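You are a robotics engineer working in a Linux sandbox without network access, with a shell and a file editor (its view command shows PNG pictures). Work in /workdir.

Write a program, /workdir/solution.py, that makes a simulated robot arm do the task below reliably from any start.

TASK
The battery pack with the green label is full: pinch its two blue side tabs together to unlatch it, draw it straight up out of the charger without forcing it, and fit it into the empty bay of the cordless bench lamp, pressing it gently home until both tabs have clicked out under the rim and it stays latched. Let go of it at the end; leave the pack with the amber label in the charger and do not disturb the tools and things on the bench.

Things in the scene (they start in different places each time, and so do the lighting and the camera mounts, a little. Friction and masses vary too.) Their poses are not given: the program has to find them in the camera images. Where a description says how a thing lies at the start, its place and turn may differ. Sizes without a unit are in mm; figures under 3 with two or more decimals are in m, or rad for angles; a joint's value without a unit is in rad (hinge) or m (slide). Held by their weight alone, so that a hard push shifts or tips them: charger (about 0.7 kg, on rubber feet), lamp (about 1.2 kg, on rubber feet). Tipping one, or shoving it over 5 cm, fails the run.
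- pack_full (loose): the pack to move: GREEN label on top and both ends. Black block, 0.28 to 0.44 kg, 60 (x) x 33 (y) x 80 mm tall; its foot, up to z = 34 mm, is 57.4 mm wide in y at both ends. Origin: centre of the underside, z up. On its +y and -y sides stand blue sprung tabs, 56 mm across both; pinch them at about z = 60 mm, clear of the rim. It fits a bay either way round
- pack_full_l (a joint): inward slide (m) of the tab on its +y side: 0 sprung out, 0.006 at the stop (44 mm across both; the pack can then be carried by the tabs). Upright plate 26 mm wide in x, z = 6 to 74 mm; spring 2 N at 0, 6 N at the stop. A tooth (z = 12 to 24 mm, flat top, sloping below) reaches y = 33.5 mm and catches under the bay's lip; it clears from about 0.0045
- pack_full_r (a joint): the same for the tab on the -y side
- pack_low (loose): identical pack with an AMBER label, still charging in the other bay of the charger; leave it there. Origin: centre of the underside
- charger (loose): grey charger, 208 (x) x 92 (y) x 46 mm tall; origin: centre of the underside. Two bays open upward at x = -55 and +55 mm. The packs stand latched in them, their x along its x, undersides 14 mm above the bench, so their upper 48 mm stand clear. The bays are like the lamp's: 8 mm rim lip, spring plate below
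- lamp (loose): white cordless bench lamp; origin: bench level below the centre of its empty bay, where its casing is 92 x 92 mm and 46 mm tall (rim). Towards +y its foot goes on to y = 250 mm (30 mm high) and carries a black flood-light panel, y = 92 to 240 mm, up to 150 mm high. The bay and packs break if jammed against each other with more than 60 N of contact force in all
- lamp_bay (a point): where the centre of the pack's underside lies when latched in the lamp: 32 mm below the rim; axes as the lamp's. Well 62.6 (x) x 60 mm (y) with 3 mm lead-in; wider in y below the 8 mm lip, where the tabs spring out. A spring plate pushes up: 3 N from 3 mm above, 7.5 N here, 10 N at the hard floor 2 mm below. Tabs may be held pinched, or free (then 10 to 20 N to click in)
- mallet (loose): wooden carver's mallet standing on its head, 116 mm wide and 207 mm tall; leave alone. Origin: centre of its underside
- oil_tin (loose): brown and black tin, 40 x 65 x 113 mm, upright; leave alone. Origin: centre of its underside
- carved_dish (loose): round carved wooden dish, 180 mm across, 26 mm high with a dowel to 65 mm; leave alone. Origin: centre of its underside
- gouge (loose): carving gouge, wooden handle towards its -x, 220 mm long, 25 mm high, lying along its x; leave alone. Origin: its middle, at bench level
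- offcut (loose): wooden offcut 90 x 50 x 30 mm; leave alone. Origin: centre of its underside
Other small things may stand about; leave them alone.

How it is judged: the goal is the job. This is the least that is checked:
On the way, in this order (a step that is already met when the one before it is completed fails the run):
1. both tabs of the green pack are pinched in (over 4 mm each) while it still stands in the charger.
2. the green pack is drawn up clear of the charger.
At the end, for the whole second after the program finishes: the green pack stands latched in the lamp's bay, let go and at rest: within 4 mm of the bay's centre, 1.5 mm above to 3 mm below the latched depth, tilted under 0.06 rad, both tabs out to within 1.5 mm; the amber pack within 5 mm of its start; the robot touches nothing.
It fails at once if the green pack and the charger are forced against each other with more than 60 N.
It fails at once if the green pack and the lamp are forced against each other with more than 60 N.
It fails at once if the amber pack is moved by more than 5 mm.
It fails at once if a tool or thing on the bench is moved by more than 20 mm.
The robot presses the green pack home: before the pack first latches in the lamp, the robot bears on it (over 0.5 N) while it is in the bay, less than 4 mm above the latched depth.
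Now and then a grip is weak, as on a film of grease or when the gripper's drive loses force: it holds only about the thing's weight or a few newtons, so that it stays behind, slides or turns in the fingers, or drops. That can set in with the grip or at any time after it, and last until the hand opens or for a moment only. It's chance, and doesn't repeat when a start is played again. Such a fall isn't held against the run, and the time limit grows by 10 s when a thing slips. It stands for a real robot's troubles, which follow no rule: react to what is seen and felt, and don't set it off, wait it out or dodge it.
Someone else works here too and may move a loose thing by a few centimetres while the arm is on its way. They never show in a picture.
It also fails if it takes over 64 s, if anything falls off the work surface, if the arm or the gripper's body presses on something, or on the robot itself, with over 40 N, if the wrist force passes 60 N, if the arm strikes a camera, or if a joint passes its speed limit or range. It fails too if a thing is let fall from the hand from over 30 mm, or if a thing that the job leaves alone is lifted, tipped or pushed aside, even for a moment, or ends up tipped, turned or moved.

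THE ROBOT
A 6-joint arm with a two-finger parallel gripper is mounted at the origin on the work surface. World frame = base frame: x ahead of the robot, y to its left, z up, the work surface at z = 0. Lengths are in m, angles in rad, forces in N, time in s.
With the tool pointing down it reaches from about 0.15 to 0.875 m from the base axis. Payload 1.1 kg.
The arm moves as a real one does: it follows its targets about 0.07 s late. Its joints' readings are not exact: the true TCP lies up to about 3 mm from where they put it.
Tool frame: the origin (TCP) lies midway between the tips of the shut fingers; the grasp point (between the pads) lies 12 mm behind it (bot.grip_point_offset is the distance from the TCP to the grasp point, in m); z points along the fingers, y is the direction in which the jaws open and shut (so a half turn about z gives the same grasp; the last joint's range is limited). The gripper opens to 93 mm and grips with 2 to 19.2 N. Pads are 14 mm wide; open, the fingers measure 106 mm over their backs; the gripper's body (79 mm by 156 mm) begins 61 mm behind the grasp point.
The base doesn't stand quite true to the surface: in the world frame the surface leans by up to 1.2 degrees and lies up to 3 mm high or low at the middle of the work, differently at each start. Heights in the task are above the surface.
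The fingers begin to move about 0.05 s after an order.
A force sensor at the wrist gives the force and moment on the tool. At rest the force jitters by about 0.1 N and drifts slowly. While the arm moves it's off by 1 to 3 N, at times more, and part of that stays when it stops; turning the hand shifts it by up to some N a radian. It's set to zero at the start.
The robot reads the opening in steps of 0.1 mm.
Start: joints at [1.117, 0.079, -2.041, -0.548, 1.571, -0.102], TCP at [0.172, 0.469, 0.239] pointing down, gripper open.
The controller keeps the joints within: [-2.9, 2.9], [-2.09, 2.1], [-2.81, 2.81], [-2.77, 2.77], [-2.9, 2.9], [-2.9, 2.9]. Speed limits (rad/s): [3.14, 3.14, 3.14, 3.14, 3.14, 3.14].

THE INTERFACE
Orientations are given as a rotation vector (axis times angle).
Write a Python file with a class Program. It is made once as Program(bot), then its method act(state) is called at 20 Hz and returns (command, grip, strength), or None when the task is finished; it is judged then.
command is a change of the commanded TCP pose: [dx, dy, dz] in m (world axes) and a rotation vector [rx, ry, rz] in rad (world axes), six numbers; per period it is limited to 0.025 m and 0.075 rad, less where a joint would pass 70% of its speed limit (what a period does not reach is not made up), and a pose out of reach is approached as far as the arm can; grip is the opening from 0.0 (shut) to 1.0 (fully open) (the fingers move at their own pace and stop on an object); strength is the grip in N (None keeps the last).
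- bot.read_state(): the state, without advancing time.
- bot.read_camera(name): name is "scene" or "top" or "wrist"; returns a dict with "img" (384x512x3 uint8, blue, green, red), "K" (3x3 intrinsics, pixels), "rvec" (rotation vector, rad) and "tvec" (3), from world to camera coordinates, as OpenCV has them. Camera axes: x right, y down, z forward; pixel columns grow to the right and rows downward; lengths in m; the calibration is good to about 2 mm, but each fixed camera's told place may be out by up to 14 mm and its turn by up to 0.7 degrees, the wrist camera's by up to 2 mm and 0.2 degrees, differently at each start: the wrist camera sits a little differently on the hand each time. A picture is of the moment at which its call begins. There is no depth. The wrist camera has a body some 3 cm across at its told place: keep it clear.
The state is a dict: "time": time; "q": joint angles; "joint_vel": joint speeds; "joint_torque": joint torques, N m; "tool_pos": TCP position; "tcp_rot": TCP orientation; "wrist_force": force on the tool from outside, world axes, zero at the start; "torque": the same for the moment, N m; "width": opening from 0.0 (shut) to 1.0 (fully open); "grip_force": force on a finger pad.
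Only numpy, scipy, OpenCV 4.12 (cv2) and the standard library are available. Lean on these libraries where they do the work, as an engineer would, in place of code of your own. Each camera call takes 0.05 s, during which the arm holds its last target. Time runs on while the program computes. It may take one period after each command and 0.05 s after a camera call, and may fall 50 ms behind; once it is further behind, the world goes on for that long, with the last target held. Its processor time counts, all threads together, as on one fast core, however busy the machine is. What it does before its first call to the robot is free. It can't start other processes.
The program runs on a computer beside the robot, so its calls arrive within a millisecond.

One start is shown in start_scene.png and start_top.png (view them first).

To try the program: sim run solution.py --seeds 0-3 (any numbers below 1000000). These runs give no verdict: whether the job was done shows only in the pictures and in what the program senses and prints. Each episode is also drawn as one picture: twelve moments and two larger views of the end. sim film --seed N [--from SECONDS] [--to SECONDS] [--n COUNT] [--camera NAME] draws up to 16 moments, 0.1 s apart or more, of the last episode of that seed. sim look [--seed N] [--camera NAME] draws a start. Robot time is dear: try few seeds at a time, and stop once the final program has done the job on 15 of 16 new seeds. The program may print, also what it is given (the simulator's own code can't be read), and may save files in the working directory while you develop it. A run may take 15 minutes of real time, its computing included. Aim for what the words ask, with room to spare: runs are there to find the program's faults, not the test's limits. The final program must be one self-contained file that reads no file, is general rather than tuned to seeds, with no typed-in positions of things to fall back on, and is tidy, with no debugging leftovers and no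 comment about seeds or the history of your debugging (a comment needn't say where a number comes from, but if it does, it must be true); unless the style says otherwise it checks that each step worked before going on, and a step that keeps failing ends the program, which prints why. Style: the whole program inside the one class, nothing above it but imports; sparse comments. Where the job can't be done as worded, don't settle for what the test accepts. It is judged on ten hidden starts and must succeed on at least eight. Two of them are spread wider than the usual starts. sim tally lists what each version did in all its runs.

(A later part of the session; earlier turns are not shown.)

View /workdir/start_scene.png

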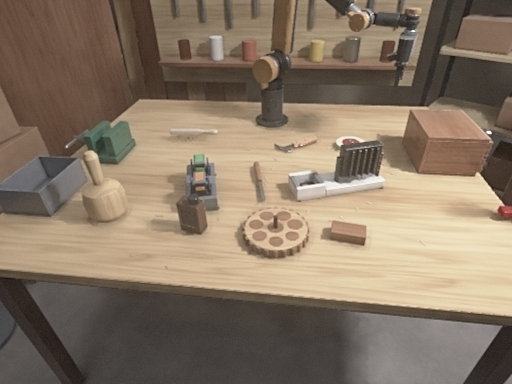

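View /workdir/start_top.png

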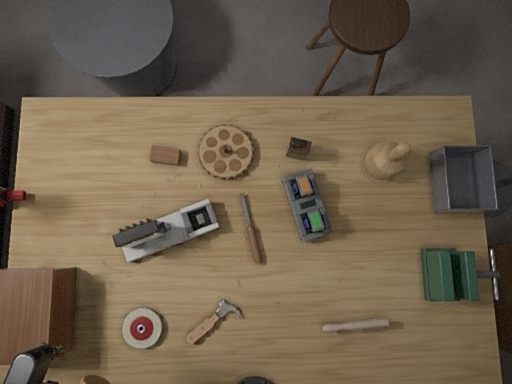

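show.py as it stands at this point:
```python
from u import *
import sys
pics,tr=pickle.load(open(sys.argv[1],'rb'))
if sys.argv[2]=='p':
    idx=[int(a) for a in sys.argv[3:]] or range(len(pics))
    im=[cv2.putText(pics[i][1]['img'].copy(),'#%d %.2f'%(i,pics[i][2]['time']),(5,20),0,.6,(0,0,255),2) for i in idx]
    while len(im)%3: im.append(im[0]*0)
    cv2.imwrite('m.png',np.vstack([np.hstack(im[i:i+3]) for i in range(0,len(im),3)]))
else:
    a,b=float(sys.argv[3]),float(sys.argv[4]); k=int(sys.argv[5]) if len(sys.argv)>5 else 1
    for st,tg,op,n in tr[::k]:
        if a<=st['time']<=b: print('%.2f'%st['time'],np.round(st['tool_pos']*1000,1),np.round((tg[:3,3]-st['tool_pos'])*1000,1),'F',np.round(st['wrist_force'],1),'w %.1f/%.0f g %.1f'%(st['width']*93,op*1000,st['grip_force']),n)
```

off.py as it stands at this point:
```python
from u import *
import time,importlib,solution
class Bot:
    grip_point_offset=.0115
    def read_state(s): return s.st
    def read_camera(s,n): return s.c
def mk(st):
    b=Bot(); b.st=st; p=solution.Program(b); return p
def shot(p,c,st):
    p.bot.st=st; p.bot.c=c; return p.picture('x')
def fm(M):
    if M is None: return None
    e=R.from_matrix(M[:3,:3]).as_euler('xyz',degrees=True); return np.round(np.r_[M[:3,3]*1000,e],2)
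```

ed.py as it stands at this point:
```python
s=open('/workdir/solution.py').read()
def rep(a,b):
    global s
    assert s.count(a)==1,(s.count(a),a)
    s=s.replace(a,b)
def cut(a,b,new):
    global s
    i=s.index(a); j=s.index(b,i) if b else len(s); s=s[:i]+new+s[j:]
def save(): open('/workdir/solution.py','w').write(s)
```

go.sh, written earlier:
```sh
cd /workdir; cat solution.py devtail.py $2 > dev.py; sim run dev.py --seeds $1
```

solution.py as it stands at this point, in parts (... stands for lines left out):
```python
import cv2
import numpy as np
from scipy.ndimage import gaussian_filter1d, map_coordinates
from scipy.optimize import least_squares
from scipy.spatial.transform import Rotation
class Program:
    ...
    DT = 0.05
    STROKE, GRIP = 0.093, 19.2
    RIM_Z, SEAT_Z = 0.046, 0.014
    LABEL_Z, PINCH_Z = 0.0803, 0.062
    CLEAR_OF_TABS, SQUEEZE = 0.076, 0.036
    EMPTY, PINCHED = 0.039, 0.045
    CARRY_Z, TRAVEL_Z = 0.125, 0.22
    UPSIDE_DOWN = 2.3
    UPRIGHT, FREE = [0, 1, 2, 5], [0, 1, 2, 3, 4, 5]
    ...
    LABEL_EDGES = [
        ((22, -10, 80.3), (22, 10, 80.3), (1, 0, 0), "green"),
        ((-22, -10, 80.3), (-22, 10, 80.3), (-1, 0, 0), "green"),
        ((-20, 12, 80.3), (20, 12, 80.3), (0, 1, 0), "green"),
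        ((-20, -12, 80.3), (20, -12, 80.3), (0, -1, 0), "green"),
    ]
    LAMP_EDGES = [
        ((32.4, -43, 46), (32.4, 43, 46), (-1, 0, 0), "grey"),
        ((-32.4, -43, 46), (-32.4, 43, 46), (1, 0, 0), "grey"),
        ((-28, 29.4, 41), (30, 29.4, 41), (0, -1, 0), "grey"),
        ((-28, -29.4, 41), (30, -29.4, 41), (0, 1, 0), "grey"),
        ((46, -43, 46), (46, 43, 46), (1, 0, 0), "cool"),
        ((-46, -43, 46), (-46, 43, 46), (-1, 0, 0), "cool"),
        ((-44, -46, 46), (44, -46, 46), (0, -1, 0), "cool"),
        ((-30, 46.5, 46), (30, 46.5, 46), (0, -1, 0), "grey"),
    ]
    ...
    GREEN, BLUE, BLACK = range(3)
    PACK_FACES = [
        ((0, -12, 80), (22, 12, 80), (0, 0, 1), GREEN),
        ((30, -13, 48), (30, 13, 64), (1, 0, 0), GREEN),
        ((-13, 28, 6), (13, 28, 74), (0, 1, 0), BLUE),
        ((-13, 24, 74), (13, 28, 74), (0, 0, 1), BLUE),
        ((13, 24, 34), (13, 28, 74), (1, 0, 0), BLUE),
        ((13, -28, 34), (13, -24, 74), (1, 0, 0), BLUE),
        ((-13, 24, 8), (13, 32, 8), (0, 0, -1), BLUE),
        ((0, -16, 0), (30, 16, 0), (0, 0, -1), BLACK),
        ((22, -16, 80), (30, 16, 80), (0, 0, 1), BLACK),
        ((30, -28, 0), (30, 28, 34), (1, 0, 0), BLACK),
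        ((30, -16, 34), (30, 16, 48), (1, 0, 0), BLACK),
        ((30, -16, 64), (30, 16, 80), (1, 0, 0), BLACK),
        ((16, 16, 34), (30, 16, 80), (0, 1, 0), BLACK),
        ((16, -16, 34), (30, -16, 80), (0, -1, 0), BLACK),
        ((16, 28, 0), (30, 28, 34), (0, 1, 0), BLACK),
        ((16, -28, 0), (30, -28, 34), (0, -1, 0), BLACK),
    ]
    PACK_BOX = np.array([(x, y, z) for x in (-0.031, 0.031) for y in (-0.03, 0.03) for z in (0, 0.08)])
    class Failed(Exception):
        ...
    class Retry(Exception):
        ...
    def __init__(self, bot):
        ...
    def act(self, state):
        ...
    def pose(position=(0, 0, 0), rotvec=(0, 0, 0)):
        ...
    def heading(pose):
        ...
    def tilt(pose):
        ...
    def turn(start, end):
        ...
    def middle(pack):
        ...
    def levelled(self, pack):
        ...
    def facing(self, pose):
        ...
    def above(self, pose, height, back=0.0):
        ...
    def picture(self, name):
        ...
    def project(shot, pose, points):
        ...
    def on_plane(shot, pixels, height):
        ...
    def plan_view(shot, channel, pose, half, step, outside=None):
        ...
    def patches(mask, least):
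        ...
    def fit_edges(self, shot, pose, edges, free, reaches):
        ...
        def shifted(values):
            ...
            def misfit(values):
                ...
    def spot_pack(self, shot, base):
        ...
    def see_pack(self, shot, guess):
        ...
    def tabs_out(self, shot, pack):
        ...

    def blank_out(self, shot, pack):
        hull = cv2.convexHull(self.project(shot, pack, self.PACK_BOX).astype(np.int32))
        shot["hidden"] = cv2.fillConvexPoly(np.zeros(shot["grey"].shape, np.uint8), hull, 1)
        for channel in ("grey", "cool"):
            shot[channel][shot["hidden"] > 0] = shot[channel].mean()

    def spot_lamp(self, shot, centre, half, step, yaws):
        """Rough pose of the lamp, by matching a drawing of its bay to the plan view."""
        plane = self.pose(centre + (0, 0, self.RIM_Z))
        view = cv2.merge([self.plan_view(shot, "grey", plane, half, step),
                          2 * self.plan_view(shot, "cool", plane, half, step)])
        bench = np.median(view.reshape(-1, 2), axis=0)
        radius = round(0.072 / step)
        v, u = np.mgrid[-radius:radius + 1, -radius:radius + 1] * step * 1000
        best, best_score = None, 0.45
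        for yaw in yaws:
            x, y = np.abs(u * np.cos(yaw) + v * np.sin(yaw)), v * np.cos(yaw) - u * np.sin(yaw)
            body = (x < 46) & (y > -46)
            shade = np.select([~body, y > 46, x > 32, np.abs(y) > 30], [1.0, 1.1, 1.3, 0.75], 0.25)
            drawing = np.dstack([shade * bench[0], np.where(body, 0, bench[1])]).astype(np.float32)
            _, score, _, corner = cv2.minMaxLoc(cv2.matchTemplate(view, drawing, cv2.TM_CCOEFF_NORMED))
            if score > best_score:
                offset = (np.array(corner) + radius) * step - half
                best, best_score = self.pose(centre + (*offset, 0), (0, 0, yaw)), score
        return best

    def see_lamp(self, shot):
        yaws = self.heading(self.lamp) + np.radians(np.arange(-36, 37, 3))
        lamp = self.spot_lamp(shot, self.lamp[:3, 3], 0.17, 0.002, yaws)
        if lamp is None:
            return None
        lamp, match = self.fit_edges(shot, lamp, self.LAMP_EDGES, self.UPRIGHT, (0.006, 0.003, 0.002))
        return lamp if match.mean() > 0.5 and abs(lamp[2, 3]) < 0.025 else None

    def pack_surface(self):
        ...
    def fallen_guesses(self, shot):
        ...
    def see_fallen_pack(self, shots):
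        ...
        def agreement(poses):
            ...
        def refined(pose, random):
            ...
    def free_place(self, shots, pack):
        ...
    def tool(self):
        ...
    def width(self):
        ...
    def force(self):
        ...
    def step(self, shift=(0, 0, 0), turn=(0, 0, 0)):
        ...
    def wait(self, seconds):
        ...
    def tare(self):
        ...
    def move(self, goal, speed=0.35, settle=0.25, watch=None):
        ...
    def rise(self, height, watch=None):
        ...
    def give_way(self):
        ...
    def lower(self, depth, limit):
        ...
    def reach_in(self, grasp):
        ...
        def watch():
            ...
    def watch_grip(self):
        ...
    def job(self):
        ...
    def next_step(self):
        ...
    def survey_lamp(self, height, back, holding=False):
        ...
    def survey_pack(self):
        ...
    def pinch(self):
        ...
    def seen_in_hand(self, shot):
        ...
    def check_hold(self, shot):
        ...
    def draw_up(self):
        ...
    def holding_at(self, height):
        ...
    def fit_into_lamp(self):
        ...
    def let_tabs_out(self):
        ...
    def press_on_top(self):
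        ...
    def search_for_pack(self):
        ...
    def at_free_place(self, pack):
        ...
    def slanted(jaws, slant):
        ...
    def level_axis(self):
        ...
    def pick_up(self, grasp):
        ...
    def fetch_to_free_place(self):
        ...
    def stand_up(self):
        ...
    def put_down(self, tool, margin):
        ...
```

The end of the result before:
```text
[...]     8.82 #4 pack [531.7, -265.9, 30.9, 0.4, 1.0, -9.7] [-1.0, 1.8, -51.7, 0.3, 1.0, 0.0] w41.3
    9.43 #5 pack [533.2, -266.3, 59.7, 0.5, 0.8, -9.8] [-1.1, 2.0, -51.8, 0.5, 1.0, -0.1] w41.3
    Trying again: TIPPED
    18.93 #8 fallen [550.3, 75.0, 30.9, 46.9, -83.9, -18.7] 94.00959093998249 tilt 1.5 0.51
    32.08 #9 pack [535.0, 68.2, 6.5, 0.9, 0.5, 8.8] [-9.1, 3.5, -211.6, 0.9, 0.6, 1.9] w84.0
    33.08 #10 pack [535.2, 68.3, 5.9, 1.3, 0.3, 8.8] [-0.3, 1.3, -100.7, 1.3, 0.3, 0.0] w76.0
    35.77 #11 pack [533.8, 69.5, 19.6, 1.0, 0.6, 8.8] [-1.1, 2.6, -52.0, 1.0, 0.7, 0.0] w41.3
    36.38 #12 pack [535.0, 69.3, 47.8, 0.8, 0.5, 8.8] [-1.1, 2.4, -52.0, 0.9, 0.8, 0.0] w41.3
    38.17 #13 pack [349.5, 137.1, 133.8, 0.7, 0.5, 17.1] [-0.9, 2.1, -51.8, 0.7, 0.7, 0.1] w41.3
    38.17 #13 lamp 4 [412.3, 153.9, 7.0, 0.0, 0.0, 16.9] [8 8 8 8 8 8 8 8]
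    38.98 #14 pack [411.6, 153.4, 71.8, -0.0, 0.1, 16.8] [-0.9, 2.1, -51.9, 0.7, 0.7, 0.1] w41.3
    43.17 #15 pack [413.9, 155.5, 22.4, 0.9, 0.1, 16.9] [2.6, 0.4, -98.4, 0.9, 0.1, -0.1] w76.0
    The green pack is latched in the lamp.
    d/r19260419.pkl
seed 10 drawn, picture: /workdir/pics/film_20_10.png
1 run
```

```bash
cd /workdir; cat tip.py > tip2.py; cat >> tip2.py <<'E'
_Dev2=Program
class Program(_Dev2):
    _w=0; _k=0; _weak=False
    def at_free_place(s,p):
        s._k+=1
        return s._k>2 and super().at_free_place(p)
    def act(s,st):
        r=super().act(st)
        if r is None: return r
        n=s._tr[-1][3]
        if s._w==0 and 'draw_up' in n and st['tool_pos'][2]>s.pack[2,3]+.058: s._w=1; s._weak=True; print('WEAK',st['time'])
        if s._w==1 and s._done and 'fit_into_lamp/lower' in n: s._w=2; s._weak=True; print('WEAK',st['time'])
        if r[1]>.7: s._weak=False
        return (r[0],r[1],2.3) if s._weak else r
E
echo 0.95 0 -0.8 > fr.txt; bash go.sh 7 tip2.py
```

```text
seed 7: ran (42.44 s, 0.94 s of it while the program computed)
  peaks (forces smoothed over 0.04 s; joint_speed as a share of its limit): {'wrist_N': 17.09, 'joint_speed': 0.48}
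  printed:
    2.59 #1 lamp 4 [434.7, 219.1, 5.9, 0.0, 0.0, 6.0] [5 8 8 8 8 8 8 6]
    4.64 #2 pack [545.3, -94.6, 18.4, -1.9, 0.3, 172.8] [1.3, 5.1, -206.0, -1.9, 0.2, 178.8] w93.0
    5.64 #3 pack [544.8, -96.0, 17.3, 1.0, -0.1, -7.3] [-0.3, 0.6, -101.1, 1.0, -0.0, -0.1] w76.0
    WEAK 8.2417
    8.34 #4 pack [544.2, -96.2, 28.8, -0.6, -0.4, -7.2] [0.2, 0.7, -53.8, -0.6, -0.4, 0.1] w53.8
    8.54 #5 pack [544.2, -96.2, 31.1, -0.1, -0.4, -7.2] [0.4, 0.8, -54.0, -0.1, -0.5, 0.1] w55.0
    Trying again: the tabs did not stay pinched
    10.69 #6 pack [545.1, -95.6, 17.3, 1.1, -0.1, -7.1] [0.9, 0.9, -99.9, 1.1, -0.1, 0.1] w76.0
    13.39 #7 pack [544.7, -94.7, 30.7, 1.0, -0.1, -7.2] [0.5, 1.9, -51.6, 1.0, -0.2, -0.1] w41.1
    13.99 #8 pack [546.7, -94.7, 59.7, 1.2, -0.5, -7.1] [0.6, 2.0, -51.6, 1.1, -0.3, 0.0] w41.1
    Trying again: TIPPED
    23.94 #11 fallen [594.8, 163.7, 7.2, -2.4, -2.2, 138.8] 158.48254801502006 tilt 0.06 0.45
    26.14 #12 pack [598.2, 159.4, 10.2, -1.0, 0.6, 137.6] [5.6, -0.8, -206.7, 1.3, 2.8, 178.8] w93.0
    27.14 #13 pack [596.8, 160.2, 8.0, 0.7, 0.4, -42.4] [-1.1, 0.5, -102.0, 0.7, 0.4, 0.1] w76.0
    29.89 #14 pack [596.8, 161.3, 21.6, 1.2, 0.6, -42.2] [-0.7, 2.0, -51.9, 1.2, 0.6, 0.1] w41.1
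    30.49 #15 pack [598.1, 161.8, 49.9, 1.5, 0.5, -42.2] [-0.9, 2.2, -52.0, 1.3, 0.7, 0.1] w41.1
    32.74 #16 pack [369.8, 215.1, 132.0, 1.5, 0.3, 6.1] [-0.3, 2.5, -51.6, 1.5, 0.4, 0.1] w41.1
    32.74 #16 lamp 4 [434.5, 219.1, 5.5, 0.0, 0.0, 5.8] [8 8 8 8 8 8 8 6]
    33.54 #17 pack [433.8, 219.6, 70.7, 0.2, 0.0, 5.9] [-0.2, 2.8, -51.6, 1.7, 0.4, 0.1] w41.1
    WEAK 34.1417
    37.94 #18 pack [435.1, 220.4, 22.1, -0.1, -0.5, 5.8] [1.3, 1.5, -97.5, -0.0, -0.5, -0.0] w76.0
    41.09 #19 pack [435.2, 220.7, 21.5, 0.9, -0.5, 6.1] [0.8, 0.1, -98.3, 1.0, -0.5, 0.3] w74.3
    The green pack is latched in the lamp.
    d/r19313800.pkl
seed 7 drawn, picture: /workdir/pics/film_21_7.png
1 run
```

```bash
cd /workdir; python3 show.py d/r19313800.pkl t 8.1 10.2 2; python3 show.py d/r19313800.pkl t 34.1 41 3; python3 show.py d/r19313800.pkl p 5 18 19
```

View /workdir/m.png

```text
8.14 [543.3 -96.7  72.2] [ 1.3 -0.4  7.6] F [-0.4 -1.6 -4.3] w 41.1/36 g 19.1 next_step/draw_up
8.24 [543.1 -96.5  77.1] [ 1.5 -0.5  5.7] F [ 1.6 -2.7 -4.3] w 41.1/36 g 19.1 next_step/draw_up/wait
8.34 [543.8 -96.9  82.6] [ 0.7 -0.1  3.1] F [ 0.2 -2.  -3.2] w 53.8/36 g 2.3 next_step/draw_up
8.49 [543.3 -96.8  83.6] [ 1.3 -0.2  2.1] F [-0.5 -2.2 -3.6] w 54.7/36 g 2.3 next_step/draw_up/wait
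8.64 [544.2 -97.   85.8] [ 0.4  0.  -2.5] F [-0.2 -2.  -3.5] w 54.9/36 g 2.3 next_step/draw_up/lower
8.74 [544.8 -97.2  85.4] [-0.2  0.2 -4.4] F [-0.1 -2.1 -3.4] w 55.0/36 g 2.3 next_step/draw_up/lower
8.84 [545.2 -97.3  83. ] [-0.6  0.3 -4.5] F [-0.4 -2.9 -2.8] w 53.8/36 g 2.3 next_step/draw_up/lower
8.94 [545.6 -97.5  80.7] [-1.1  0.5 -4.5] F [-0.9 -2.8 -1.1] w 51.6/36 g 2.3 next_step/draw_up/lower
9.04 [546.  -97.5  78.5] [-1.4  0.5 -3.3] F [-0.2 -2.3 -0.6] w 49.5/36 g 2.3 next_step/draw_up/lower
9.14 [545.1 -97.1  76.1] [-0.5  0.1 -2. ] F [ 0.4 -3.1 -2.6] w 48.7/36 g 2.3 next_step/draw_up/lower
9.24 [544.8 -97.   74.8] [-0.2 -0.  -1.7] F [-0.3 -3.1 -2.3] w 48.7/36 g 2.3 next_step/draw_up/lower
9.34 [545.2 -97.1  74.3] [-0.6  0.1 -2.2] F [-0.7 -2.8  0.7] w 48.7/36 g 2.3 next_step/draw_up/lower
9.44 [545.4 -97.1  73.7] [-0.8  0.1 -2.5] F [-1.3 -3.   1.7] w 48.8/36 g 2.3 next_step/draw_up/lower
9.54 [545.5 -97.2  72.8] [-1.   0.2 -2.7] F [-1.3 -2.6  2.9] w 48.8/36 g 2.3 next_step/draw_up/lower
9.64 [545.6 -97.3  71.8] [-1.   0.3 -2.7] F [-1.4 -3.2  4.4] w 48.9/36 g 2.3 next_step/draw_up/lower
9.74 [545.6 -97.1  70.8] [-1.   0.1 -1.7] F [-1.1 -3.5  4.7] w 41.5/76 g 17.1 wait
9.84 [545.3 -96.8  70.1] [-0.7 -0.2 -1. ] F [-0.2 -2.5  0.3] w 59.9/76 g 0.0 wait
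9.94 [543.9 -96.3  68.6] [ 0.6 -0.7  0.5] F [-0.5 -1.9  0.1] w 74.0/76 g 0.0 wait
10.04 [543.8 -96.3  68.5] [ 0.7 -0.8  6.3] F [-0.2 -1.8  0.2] w 75.8/76 g 0.0 next_step/survey_pack/move
10.14 [542.3 -95.8  70.4] [ 2.2 -1.2 18.7] F [-0.5 -1.8 -1.3] w 75.9/76 g 0.0 next_step/survey_pack/move
34.24 [434.9 218.  108.1] [-0.4 -0.1 -3.6] F [-1.2 -1.4 -1.6] w 56.1/36 g 0.9 next_step/fit_into_lamp/fit_into_lamp/lower
34.39 [435.1 217.9 105. ] [-0.7 -0.  -4. ] F [-0.3 -1.4 -3.5] w 54.9/36 g 2.3 next_step/fit_into_lamp/fit_into_lamp/lower
34.54 [434.8 217.9 100.8] [-0.3  0.  -3.4] F [-0.4 -1.8 -3.4] w 54.9/36 g 2.3 next_step/fit_into_lamp/fit_into_lamp/lower
34.69 [434.6 218.1  97. ] [-0.2 -0.2 -3.3] F [-0.1 -1.3 -2.9] w 54.6/36 g 2.3 next_step/fit_into_lamp/fit_into_lamp/lower
34.84 [435.  218.3  93.8] [-0.5 -0.4 -3.6] F [-0.1 -2.5 -1.3] w 51.6/36 g 2.3 next_step/fit_into_lamp/fit_into_lamp/lower
34.99 [435.1 218.5  90.4] [-0.6 -0.6 -3.8] F [-0.5 -0.9 -0.3] w 48.8/36 g 2.3 next_step/fit_into_lamp/fit_into_lamp/lower
35.14 [435.2 218.5  86.8] [-0.8 -0.6 -3.8] F [ 0.2 -1.8  2. ] w 48.7/36 g 2.3 next_step/fit_into_lamp/fit_into_lamp/lower
35.29 [435.6 218.9  83.8] [-1.1 -1.  -4.5] F [-1.3 -0.5  4.4] w 51.2/36 g 2.2 next_step/fit_into_lamp/fit_into_lamp/lower
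35.44 [435.5 218.8  80. ] [-1.  -1.  -4.3] F [-0.3 -0.6  4.8] w 51.2/36 g 2.3 next_step/fit_into_lamp/fit_into_lamp/lower
35.59 [435.  218.6  75.9] [-0.5 -0.8 -3.7] F [ 0.1 -0.3  4.4] w 51.1/36 g 2.4 next_step/fit_into_lamp/fit_into_lamp/lower
35.74 [434.6 218.4  72.3] [-0.1 -0.6 -1.6] F [-0.6  0.1  4.2] w 51.1/36 g 2.4 next_step/fit_into_lamp/fit_into_lamp/lower
35.89 [434.5 218.4  70.8] [-0.1 -0.5 -1.7] F [-0.4  0.1  4.5] w 51.1/36 g 2.3 next_step/fit_into_lamp/fit_into_lamp/lower
36.04 [434.5 218.4  69.3] [-0.  -0.4 -1.6] F [-0.6  0.3  4.1] w 51.0/36 g 2.3 next_step/fit_into_lamp/fit_into_lamp/lower
36.19 [434.5 218.3  67.7] [-0.  -0.3 -1.6] F [-0.5  0.3  4.6] w 51.0/36 g 2.3 next_step/fit_into_lamp/fit_into_lamp/lower
36.34 [434.5 218.3  66.2] [-0.  -0.3 -1.1] F [-0.3  0.6  4.6] w 50.8/44 g 2.3 next_step/fit_into_lamp/fit_into_lamp/let_tabs_out
36.49 [434.4 218.3  65.5] [ 0.  -0.3 -0.3] F [-0.5  0.8  4.5] w 50.8/48 g 2.3 next_step/fit_into_lamp/fit_into_lamp/let_tabs_out
36.64 [434.5 218.3  65.5] [ 0.  -0.3 -0.3] F [-0.5  0.5  4.5] w 50.8/53 g 2.3 next_step/fit_into_lamp/fit_into_lamp/let_tabs_out
36.79 [434.2 218.1  65.3] [ 0.3 -0.1 -0.1] F [-0.3  0.7  2.9] w 53.8/58 g 1.3 next_step/fit_into_lamp/fit_into_lamp/let_tabs_out
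36.94 [433.9 217.8  65. ] [0.5 0.2 0.1] F [-0.1  0.   1.7] w 58.2/76 g 0.7 next_step/fit_into_lamp/fit_into_lamp/let_tabs_out/wait
37.09 [433.2 217.1  64.4] [1.2 0.9 0.8] F [-0.3 -1.9  0.2] w 74.7/76 g 0.0 next_step/fit_into_lamp/fit_into_lamp/let_tabs_out/wait
37.24 [433.2 217.1  64.3] [1.3 1.1 6. ] F [-0.1 -1.9  0.4] w 75.9/76 g 0.0 next_step/survey_pack/move
37.39 [431.5 216.8  71.3] [ 3.   1.7 21.1] F [-0.7 -0.8 -1.2] w 76.0/76 g 0.0 next_step/survey_pack/move
37.54 [432.6 217.6  95.9] [ 2.   1.4 18.5] F [-1.1 -1.6  0.1] w 76.0/76 g 0.0 next_step/survey_pack/move
37.69 [433.6 218.4 116.3] [0.9 0.8 3.2] F [-0.1 -1.6  1.2] w 76.0/76 g 0.0 next_step/survey_pack/move
37.84 [433.8 218.7 119.4] [0.7 0.4 0.1] F [-0.2 -2.  -0.2] w 76.0/76 g 0.0 next_step/survey_pack/move
38.04 [434.2 219.  119.8] [ 0.3  0.1 -0.3] F [-0.4 -2.1  0.1] w 76.0/0 g 0.0 next_step/press_on_top/wait
38.19 [434.4 219.2 120. ] [ 0.1 -0.  -0.5] F [-0.2 -1.5  0.2] w 43.8/0 g 0.0 next_step/press_on_top/wait
38.34 [434.5 219.2 119.8] [ 0.  -0.1 -0.3] F [-0.3 -1.7 -0.4] w 5.1/0 g 0.0 next_step/press_on_top/wait
38.49 [434.9 219.4 119.3] [-0.3  0.6 -7.7] F [-0.1 -1.6 -0. ] w 0.4/0 g 0.0 next_step/press_on_top/move
38.64 [435.7 219.9 110.6] [-1.2  0.5 -3.3] F [-0.  -2.8  0.2] w 0.4/0 g 0.0 next_step/press_on_top/move
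38.79 [434.8 220.1 107. ] [-0.3  0.3  0.4] F [ 0.4 -1.7  0.3] w 0.4/0 g 0.0 next_step/press_on_top/move
38.94 [434.7 220.4 107. ] [-0.2  0.   0.4] F [-0.2 -1.9 -0.2] w 0.4/0 g 0.0 next_step/press_on_top/tare
39.09 [434.6 220.5 107.2] [-0.1 -0.1 -0.9] F [ 0.1 -1.7  0.3] w 0.4/0 g 0.0 next_step/press_on_top
39.24 [434.9 220.7 107.4] [-0.4 -0.3 -2.5] F [-0.2 -1.8  0.2] w 0.4/0 g 0.0 next_step/press_on_top
39.39 [434.8 220.7 105.7] [-0.3 -0.3 -2.4] F [-0.3 -1.8  0.3] w 0.4/0 g 0.0 next_step/press_on_top
39.54 [434.7 220.6 103.7] [-0.2 -0.2 -1.9] F [-0.2 -1.8  0.1] w 0.4/0 g 0.0 next_step/press_on_top
39.69 [434.6 220.6 102. ] [-0.1 -0.2 -1.7] F [-0.6 -2.1  0.2] w 0.4/0 g 0.0 next_step/press_on_top
39.84 [434.6 220.6 100.5] [-0.1 -0.2 -1.6] F [-0. -2.  0.] w 0.4/0 g 0.0 next_step/press_on_top
39.99 [435.3 220.7  99.7] [-0.7 -0.3 -2.3] F [-1.4 -3.7  5.4] w 0.4/0 g 2.6 next_step/press_on_top
40.14 [435.9 220.8  98.9] [-1.4 -0.4 -3.1] F [-1.7 -4.1  7.1] w 0.4/0 g 3.6 next_step/press_on_top
40.29 [436.4 220.9  98. ] [-1.9 -0.4 -3.7] F [-4.3 -5.7 13.2] w 0.4/0 g 6.6 next_step/press_on_top
40.44 [436.6 220.8  98. ] [-2.1 -0.4  6.2] F [-2.7 -5.7 11.3] w 0.4/0 g 5.7 next_step/press_on_top/move
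40.59 [432.6 219.9 105.3] [ 1.9  0.5 13.2] F [-0.6 -2.  -1.2] w 0.4/0 g 0.0 next_step/press_on_top/move
40.74 [434.1 220.5 118.7] [ 0.4 -0.   1. ] F [-0.4 -1.6  0.9] w 0.4/76 g 0.0 next_step/survey_pack/move
40.89 [434.1 220.4 119.5] [ 0.5 -0.   0.2] F [-0.2 -2.  -0.4] w 32.6/76 g 0.0 next_step/survey_pack/move
```

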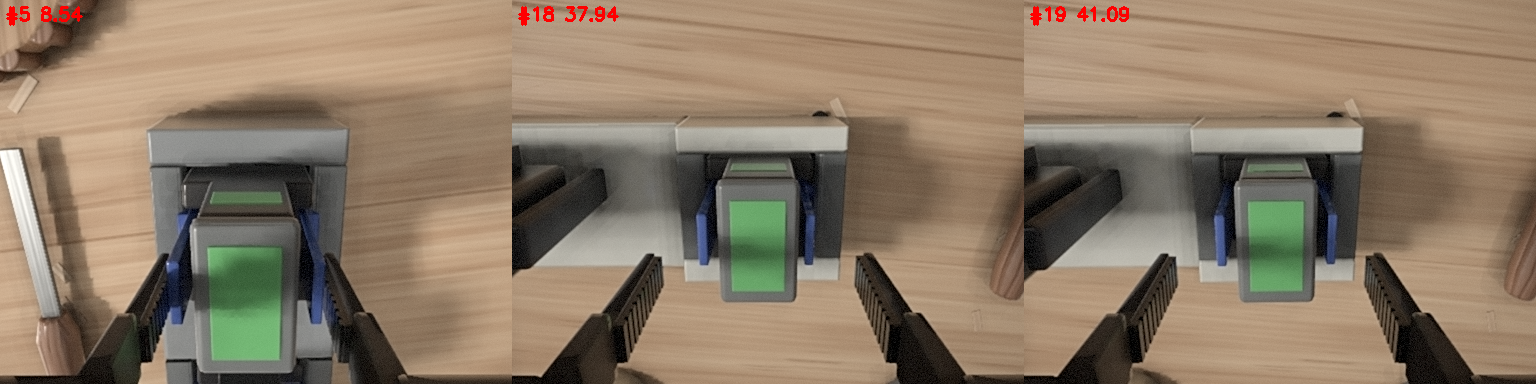

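```bash
cd /workdir; echo 0.035 > fr.txt; bash go.sh 5 drop.py
```

```text
seed 5: ran (58.97 s, 1.52 s of it while the program computed)
  peaks (forces smoothed over 0.04 s; joint_speed as a share of its limit): {'wrist_N': 12.16, 'joint_speed': 0.61}
  printed:
    2.61 #1 lamp 4 [476.4, 219.0, 5.1, 0.0, 0.0, 19.3] [4 8 8 7 8 8 8 8]
    4.56 #2 pack [490.8, -114.4, 15.2, -0.4, 0.3, 174.5] [4.5, -2.3, -209.2, -0.4, 0.2, -176.3] w93.0
    5.56 #3 pack [490.4, -113.4, 14.2, 1.1, -0.0, -5.5] [-0.6, 0.9, -100.9, 1.1, 0.0, 0.0] w76.0
    8.26 #4 pack [489.5, -113.2, 27.8, 1.1, 0.1, -5.6] [-0.1, 0.9, -51.4, 1.1, 0.1, -0.1] w41.3
    8.86 #5 pack [491.0, -113.5, 56.3, 1.3, -0.1, -5.6] [-0.2, 1.1, -51.5, 1.3, 0.1, -0.1] w41.3
    DROP 9.8583 [ 0.48075719 -0.07477314  0.18118246]
    Trying again: the pack slipped out of the fingers
    14.36 #8 fallen [519.5, -37.0, 35.8, 100.4, -5.3, -104.5] 105.45689474225837 tilt 1.75 0.45
    17.90 #11 fallen [519.9, -36.0, 29.2, 87.8, -0.9, -104.8] 126.71328355920332 tilt 1.53 0.33
    30.98 #14 fallen [513.1, 12.8, 29.2, 87.4, 1.6, -88.0] 127.31093257147818 tilt 1.52 0.34
    45.52 #15 pack [495.7, 13.3, 2.3, 0.7, 0.9, -88.6] [1.9, -12.9, -213.1, 0.7, 0.8, -179.9] w84.0
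    46.52 #16 pack [494.5, 13.1, 1.7, 0.2, -0.8, 91.2] [0.9, 0.1, -100.3, 0.1, -0.8, -0.1] w76.0
    49.22 #17 pack [494.0, 13.0, 15.9, 0.3, -0.8, 91.2] [0.3, 0.1, -51.5, 0.3, -0.7, -0.0] w41.3
    49.82 #18 pack [495.5, 12.8, 43.9, -0.0, -0.8, 91.2] [0.3, -0.1, -51.5, 0.1, -0.7, -0.0] w41.3
    52.72 #19 pack [415.8, 197.4, 130.2, -0.1, -0.8, 19.2] [0.7, -0.3, -51.2, -0.1, -0.8, -0.0] w41.3
    52.72 #19 lamp 4 [475.8, 218.7, 4.4, 0.0, 0.0, 19.3] [8 8 8 8 8 6 8 8]
    53.52 #20 pack [475.5, 218.5, 69.8, -0.0, 0.0, 19.3] [0.6, -0.3, -51.3, -0.1, -0.8, -0.0] w41.3
    57.62 #21 pack [476.7, 219.9, 19.9, 1.1, -0.3, 19.5] [1.4, 0.5, -98.7, 1.1, -0.3, 0.2] w76.0
    The green pack is latched in the lamp.
    d/r19391744.pkl
seed 5 drawn, picture: /workdir/pics/film_22_5.png
1 run
```

```bash
cd /workdir; mkdir -p looks; for s in $(seq 100 135); do f=$(sim look --seed $s --camera top | awk '{print $2}'); cp $f looks/$s.png; done
cat > t11.py <<'E'
from off import *
L=pickle.load(open('d/p0.pkl','rb')); p=mk(L[0][2]); ims=[]
mt=cv2.matchTemplate; acc=[]
def spy(*a): r=mt(*a); acc.append(r); return r
cv2.matchTemplate=spy
for i in range(100,136):
    c=dict(L[0][1]); c['img']=im=cv2.imread(f'looks/{i}.png'); s=shot(p,c,L[0][2]); acc.clear()
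    l=p.spot_lamp(s, np.array([0.5, 0.0, 0.0]), 0.65, 0.004, np.radians(np.arange(0, 360, 6))); k=p.spot_pack(s,.014)
    A=np.array(acc); j,v,u=np.unravel_index(A.argmax(),A.shape); m=A.max(0); best=m.max(); cv2.circle(m,(int(u),int(v)),10,0,-1)
    flip=max(A[(j+d)%60,v-3:v+4,u-3:u+4].max() for d in range(10,51))
    print(i,fm(k)[[0,1,5]],fm(l)[[0,1,5]],'%.2f other %.2f turned %.2f'%(best,m.max(),flip))
    for M,h in((l,.046),(k,.08)):
        a=p.project(s,M,np.array([[0,0,h],[0,.06,h]])).astype(int); cv2.line(im,tuple(a[0]),tuple(a[1]),(0,0,255),2)
    ims.append(im[90:340,70:440])
cv2.imwrite('m.png',cv2.resize(np.vstack([np.hstack(ims[i:i+6]) for i in range(0,36,6)]),None,fx=.85,fy=.85,interpolation=cv2.INTER_AREA))
E
python3 t11.py
```

View /workdir/m.png

```text
100 [ 516.13 -104.67  164.67] [502. 258.  12.] 0.74 other 0.72 turned 0.54
101 [ 517.75 -361.53  179.24] [554.  30.  18.] 0.85 other 0.70 turned 0.68
102 [ 504.56 -152.59  178.16] [530. 230.  24.] 0.82 other 0.73 turned 0.62
103 [ 617.82 -119.64   12.33] [574. 262.   0.] 0.81 other 0.73 turned 0.68
104 [ 560.85 -233.22  166.42] [478. 162.  -6.] 0.85 other 0.71 turned 0.69
105 [ 623.7  -271.39  177.55] [570.  22.   0.] 0.86 other 0.75 turned 0.68
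106 [ 675.65 -214.28  177.96] [522. 246.   0.] 0.77 other 0.75 turned 0.58
107 [ 659.13 -279.25    8.5 ] [546.  34.  12.] 0.82 other 0.72 turned 0.58
108 [ 391.34 -275.41  177.45] [422.  74.  18.] 0.82 other 0.72 turned 0.57
109 [ 572.07 -245.64  177.71] [614. 106.  12.] 0.80 other 0.73 turned 0.56
110 [ 565.51 -189.69  178.1 ] [442. 134.   6.] 0.85 other 0.72 turned 0.70
111 [ 540.2  -330.36    5.06] [610.  30.   6.] 0.85 other 0.71 turned 0.64
112 [ 681.99 -238.49  164.11] [670. 166.  24.] 0.85 other 0.73 turned 0.63
113 [ 381.51 -302.46    5.55] [450.  82.  -6.] 0.85 other 0.69 turned 0.70
114 [ 546.17 -303.4     5.24] [522. 126.   0.] 0.79 other 0.71 turned 0.62
115 [ 572.72 -310.44   11.11] [554.  62.   6.] 0.86 other 0.68 turned 0.70
116 [ 637.75 -173.69   16.52] [534. 202. -12.] 0.76 other 0.68 turned 0.60
117 [ 506.88 -199.25  177.83] [390. 158.  18.] 0.79 other 0.70 turned 0.60
118 [ 560.93 -206.36  172.32] [598. 134.   6.] 0.83 other 0.72 turned 0.68
119 [ 590.64 -210.92  168.43] [534. 118.   6.] 0.80 other 0.69 turned 0.61
120 [ 545.88 -332.1   179.2 ] [446.  58.   6.] 0.86 other 0.76 turned 0.69
121 [ 495.61 -169.8   178.22] [538. 274.  18.] 0.82 other 0.70 turned 0.66
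122 [ 594.22 -143.57  178.24] [618. 262.  18.] 0.80 other 0.73 turned 0.58
123 [ 512.56 -249.59  170.38] [406. 206.  12.] 0.79 other 0.73 turned 0.57
124 [ 540.59 -169.81    7.51] [414. 218.  12.] 0.80 other 0.74 turned 0.57
125 [ 595.76 -143.6   178.24] [522. 206.   0.] 0.82 other 0.72 turned 0.67
126 [ 665.07 -203.06   16.28] [570.  62.  -6.] 0.76 other 0.70 turned 0.56
127 [ 655.02 -224.13   15.98] [574. 214.  18.] 0.82 other 0.70 turned 0.55
128 [ 562.93 -163.21  178.28] [574. 242.  -6.] 0.75 other 0.73 turned 0.57
129 [ 599.91 -326.72   12.89] [574.  10.  24.] 0.86 other 0.68 turned 0.67
130 [ 480.95 -296.93  177.33] [442. 134.  18.] 0.78 other 0.70 turned 0.58
131 [ 566.41 -184.31  166.93] [510. 210.   6.] 0.78 other 0.74 turned 0.61
132 [ 571.19 -193.71   14.58] [558. 102.  12.] 0.82 other 0.72 turned 0.65
133 [ 548.05 -289.7     4.33] [470.  42.  -6.] 0.80 other 0.73 turned 0.60
134 [ 530.17 -175.04    9.35] [414. 138.  12.] 0.81 other 0.71 turned 0.60
135 [ 622.64 -190.86   16.26] [506. 142.  -6.] 0.79 other 0.71 turned 0.58
```

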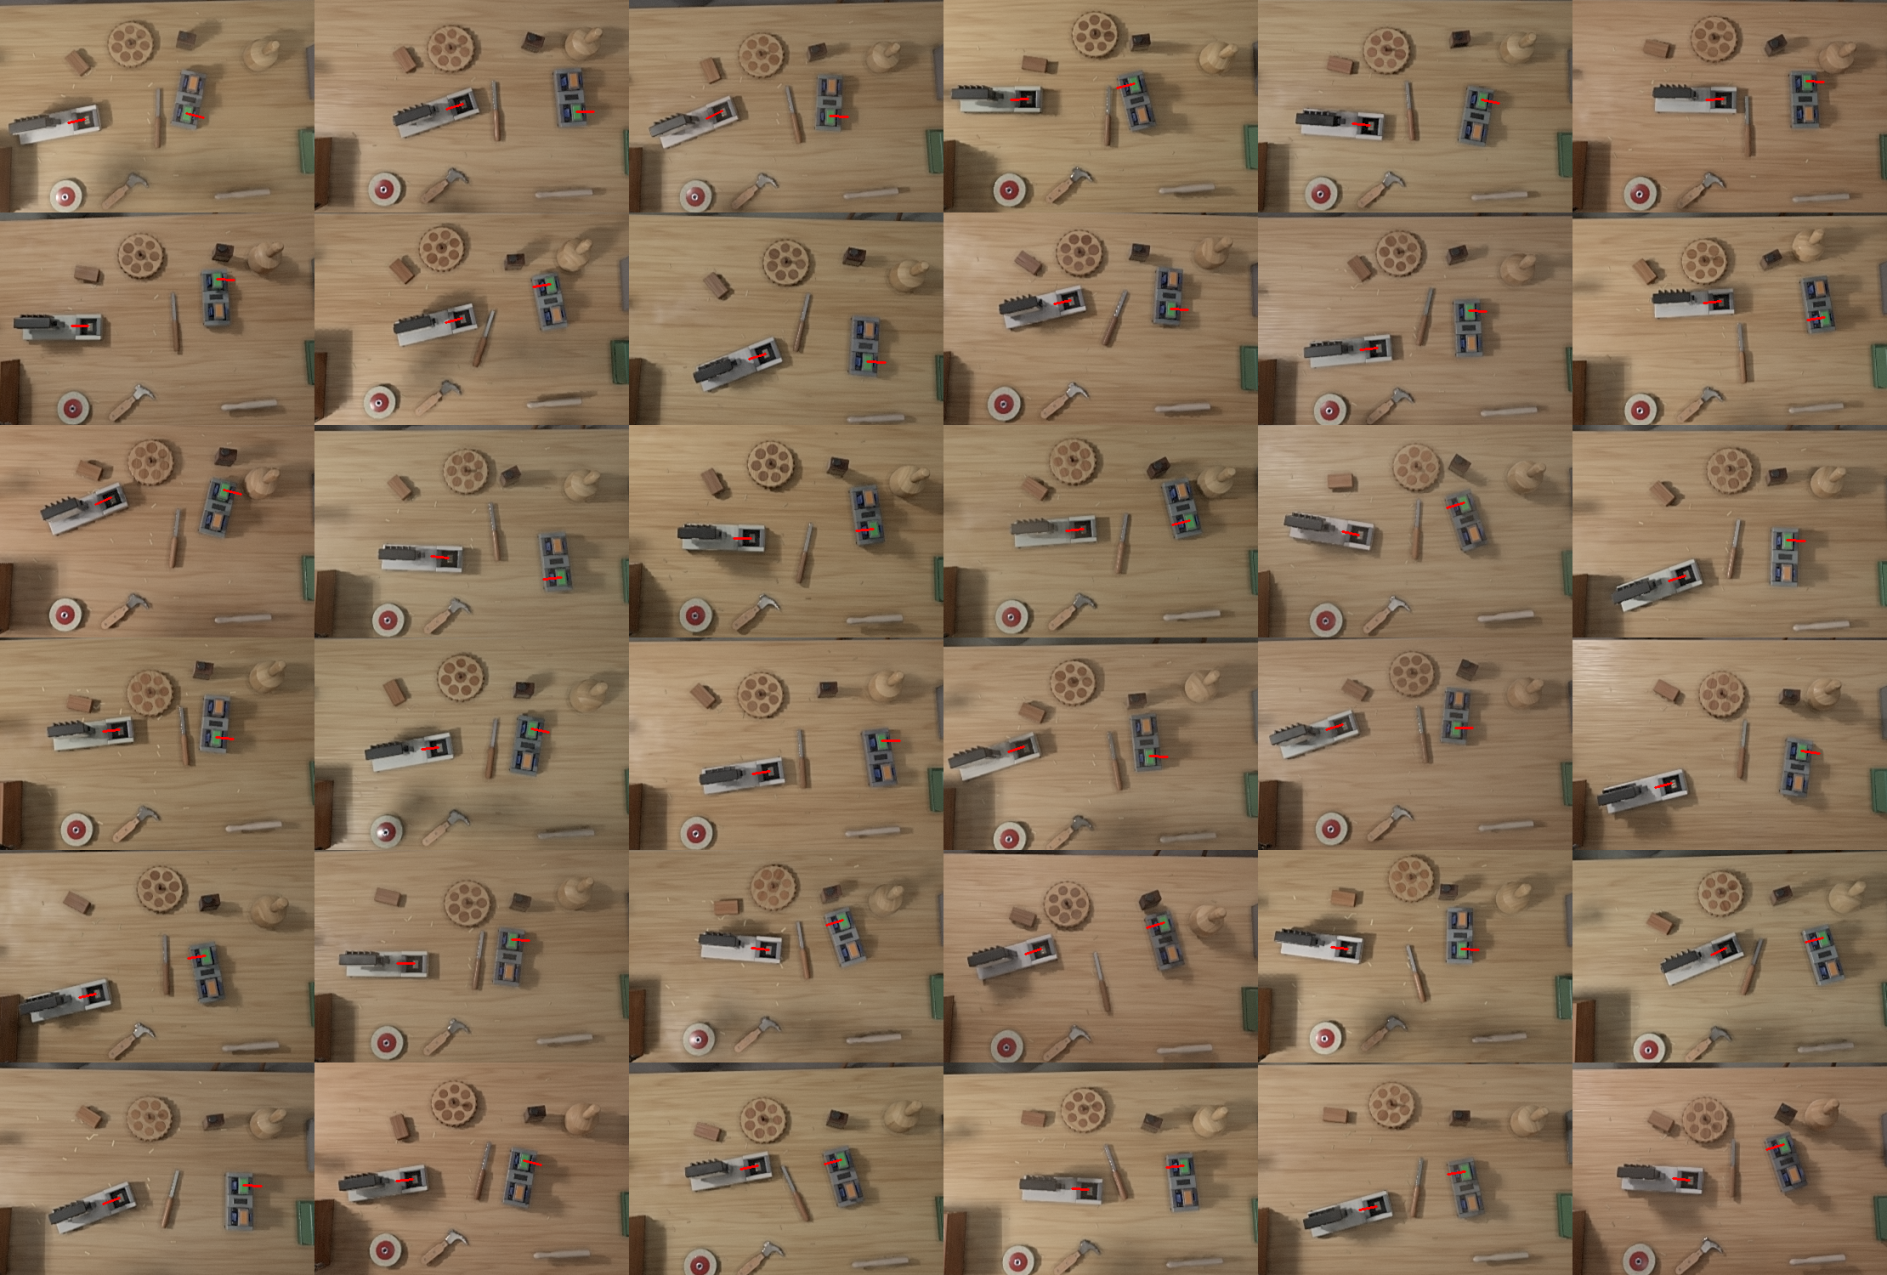

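```bash
cd /workdir; python3 - <<'E'
from ed import *
cut("    def spot_lamp","    def see_lamp",'''    def spot_lamp(self, shot, centre, half, step, yaws):
        """Rough pose of the lamp, by matching a drawing of its bay to the plan view in shade and in colour."""
        plane = self.pose(centre + (0, 0, self.RIM_Z))
        grey, cool = (self.plan_view(shot, channel, plane, half, step) for channel in ("grey", "cool"))
        radius = round(0.072 / step)
        v, u = np.mgrid[-radius:radius + 1, -radius:radius + 1] * step * 1000
        best, best_score = None, 0.15
        for yaw in yaws:
            x, y = np.abs(u * np.cos(yaw) + v * np.sin(yaw)), v * np.cos(yaw) - u * np.sin(yaw)
            body = (x < 46) & (y > -46)
            shade = np.select([~body, y > 46, x > 32, np.abs(y) > 30], [0.9, 1.1, 1.3, 0.75], 0.25)
            scores = [cv2.matchTemplate(view, drawing.astype(np.float32), cv2.TM_CCOEFF_NORMED).clip(0)
                      for view, drawing in ((grey, shade), (cool, body))]
            _, score, _, corner = cv2.minMaxLoc(scores[0] * scores[1])
            if score > best_score:
                offset = (np.array(corner) + radius) * step - half
                best, best_score = self.pose(centre + (*offset, 0), (0, 0, yaw)), score
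        return best

''')
save()
t=open('t11.py').read().replace("A=np.array(acc);","A=np.array(acc[::2]).clip(0)*np.array(acc[1::2]).clip(0);")
open('t11.py','w').write(t)
E
python3 t11.py
cat > t12.py <<'E'
from off import *
import glob
mm=cv2.minMaxLoc; acc=[]
def spy(a): r=mm(a); acc.append(r[1]); return r
cv2.minMaxLoc=spy
for f in sorted(glob.glob('d/r*.pkl')):
    pics,tr=pickle.load(open(f,'rb')); p=mk(pics[0][2]); top=shot(p,*pics[0][1:])
    p.lamp=p.spot_lamp(top, np.array([0.5, 0.0, 0.0]), 0.65, 0.004, np.radians(np.arange(0, 360, 6)))
    out=[]
    for i,(n,c,st) in enumerate(pics):
        if n!='wrist': continue
        held=.42<st['width']<.46 and .03<np.linalg.norm(st['tool_pos'][:2]-p.lamp[:2,3])<.11
        if i==1 or held:
            s=shot(p,c,st); acc.clear()
            if held: p.blank_out(s,s['tool']@p.pose((0,0,.05),(np.pi,0,0)))
            l=p.see_lamp(s); out.append((i,round(max(acc),2),None if l is None else fm(l)[[0,1,2,5]].round(1).tolist()))
            if l is not None: p.lamp=l
    print(f,out)
E
python3 t12.py
```

```text
100 [ 516.13 -104.67  164.67] [502. 258.  12.] 0.59 other 0.45 turned 0.30
101 [ 517.75 -361.53  179.24] [554.  34.  18.] 0.72 other 0.47 turned 0.47
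102 [ 504.56 -152.59  178.16] [530. 230.  24.] 0.66 other 0.49 turned 0.39
103 [ 617.82 -119.64   12.33] [574. 266.   0.] 0.64 other 0.44 turned 0.46
104 [ 560.85 -233.22  166.42] [478. 162.  -6.] 0.74 other 0.47 turned 0.48
105 [ 623.7  -271.39  177.55] [570.  22.   0.] 0.72 other 0.48 turned 0.45
106 [ 675.65 -214.28  177.96] [522. 246.   0.] 0.60 other 0.46 turned 0.34
107 [ 659.13 -279.25    8.5 ] [546.  34.  12.] 0.69 other 0.38 turned 0.35
108 [ 391.34 -275.41  177.45] [422.  74.  18.] 0.67 other 0.52 turned 0.34
109 [ 572.07 -245.64  177.71] [614. 110.  12.] 0.64 other 0.47 turned 0.33
110 [ 565.51 -189.69  178.1 ] [442. 134.   6.] 0.70 other 0.48 turned 0.47
111 [ 540.2  -330.36    5.06] [610.  30.   6.] 0.70 other 0.42 turned 0.40
112 [ 681.99 -238.49  164.11] [670. 166.  24.] 0.72 other 0.54 turned 0.39
113 [ 381.51 -302.46    5.55] [450.  82.  -6.] 0.73 other 0.42 turned 0.47
114 [ 546.17 -303.4     5.24] [522. 126.  -6.] 0.62 other 0.45 turned 0.38
115 [ 572.72 -310.44   11.11] [554.  66.   6.] 0.73 other 0.36 turned 0.50
116 [ 637.75 -173.69   16.52] [534. 202. -12.] 0.63 other 0.43 turned 0.37
117 [ 506.88 -199.25  177.83] [390. 158.  18.] 0.63 other 0.43 turned 0.36
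118 [ 560.93 -206.36  172.32] [598. 138.   6.] 0.70 other 0.51 turned 0.49
119 [ 590.64 -210.92  168.43] [534. 118.  12.] 0.68 other 0.46 turned 0.38
120 [ 545.88 -332.1   179.2 ] [446.  58.   6.] 0.71 other 0.49 turned 0.47
121 [ 495.61 -169.8   178.22] [534. 278.  18.] 0.67 other 0.38 turned 0.41
122 [ 594.22 -143.57  178.24] [618. 262.  18.] 0.64 other 0.43 turned 0.34
123 [ 512.56 -249.59  170.38] [406. 206.  12.] 0.67 other 0.40 turned 0.34
124 [ 540.59 -169.81    7.51] [414. 218.  12.] 0.65 other 0.48 turned 0.35
125 [ 595.76 -143.6   178.24] [522. 210.   0.] 0.67 other 0.49 turned 0.47
126 [ 665.07 -203.06   16.28] [570.  66.  -6.] 0.62 other 0.42 turned 0.32
127 [ 655.02 -224.13   15.98] [574. 214.  18.] 0.69 other 0.36 turned 0.31
128 [ 562.93 -163.21  178.28] [574. 242.  -6.] 0.63 other 0.38 turned 0.34
129 [ 599.91 -326.72   12.89] [574.  10.  24.] 0.75 other 0.43 turned 0.44
130 [ 480.95 -296.93  177.33] [442. 134.  18.] 0.60 other 0.45 turned 0.33
131 [ 566.41 -184.31  166.93] [510. 210.   6.] 0.60 other 0.48 turned 0.37
132 [ 571.19 -193.71   14.58] [558. 106.  12.] 0.68 other 0.50 turned 0.44
133 [ 548.05 -289.7     4.33] [470.  42.  -6.] 0.61 other 0.48 turned 0.35
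134 [ 530.17 -175.04    9.35] [414. 138.  12.] 0.66 other 0.47 turned 0.37
135 [ 622.64 -190.86   16.26] [506. 142.  -6.] 0.64 other 0.41 turned 0.34
d/r17807189.pkl [(1, 0.74, [425.5, 210.8, 7.6, 13.6])]
d/r18121576.pkl [(1, 0.62, [445.9, 194.3, 6.4, 22.4])]
d/r18122671.pkl [(1, 0.69, [583.2, 206.3, 1.2, 13.6])]
d/r18123700.pkl [(1, 0.76, [569.9, 173.5, 4.5, 2.8]), (7, 0.71, [586.0, 164.4, 4.1, 2.8])]
d/r18126395.pkl [(1, 0.7, [604.6, 160.2, 4.7, -1.0]), (7, 0.72, [604.2, 159.8, 3.2, -1.0]), (10, 0.72, [604.1, 159.8, 3.4, -1.1])]
d/r18497064.pkl [(1, 0.68, [476.4, 219.0, 5.0, 19.2])]
d/r18624543.pkl [(1, 0.59, [509.8, 192.0, 9.6, 16.9]), (6, 0.65, [509.4, 191.8, 9.0, 16.9])]
d/r18624998.pkl [(1, 0.76, [434.7, 219.1, 5.9, 6.0]), (6, 0.74, [434.5, 219.1, 5.6, 5.8])]
d/r18625685.pkl [(1, 0.73, [541.4, 237.7, 3.1, 16.2]), (6, 0.67, [550.2, 250.4, 2.1, 16.3]), (7, 0.72, [550.3, 250.6, 2.5, 16.3])]
d/r18637670.pkl [(1, 0.67, [440.3, 130.4, 4.0, 22.2]), (9, 0.57, [420.4, 119.1, 3.7, 22.3]), (10, 0.66, [420.2, 119.0, 4.0, 22.3]), (12, 0.66, [420.2, 119.0, 4.0, 22.2]), (14, 0.66, [420.3, 119.0, 3.9, 22.3]), (16, 0.66, [420.3, 119.0, 3.8, 22.3])]
d/r18641114.pkl [(1, 0.71, [412.6, 154.1, 7.8, 17.0]), (6, 0.69, [412.2, 153.9, 7.2, 16.9])]
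d/r18641487.pkl [(1, 0.65, [478.3, 33.5, 4.0, 2.9]), (6, 0.68, [478.0, 33.0, 2.6, 2.8])]
d/r18642369.pkl [(1, 0.74, [507.4, 269.5, -3.6, -6.9]), (6, 0.74, [507.4, 269.6, -3.6, -7.0])]
d/r18883328.pkl [(1, 0.67, [440.4, 130.4, 4.1, 22.2]), (6, 0.57, [420.4, 119.1, 3.8, 22.3]), (7, 0.66, [420.4, 119.0, 4.0, 22.2])]
d/r19198349.pkl [(1, 0.71, [412.6, 154.1, 7.7, 17.0]), (16, 0.7, [412.2, 153.9, 7.4, 16.9])]
d/r19260419.pkl [(1, 0.71, [412.6, 154.1, 7.7, 17.0]), (13, 0.7, [412.2, 153.9, 7.0, 16.9])]
d/r19313800.pkl [(1, 0.76, [434.7, 219.1, 5.9, 6.0]), (16, 0.74, [434.5, 219.1, 5.5, 5.8])]
d/r19391744.pkl [(1, 0.68, [476.4, 219.0, 5.1, 19.3]), (19, 0.66, [475.8, 218.7, 4.4, 19.3])]
```

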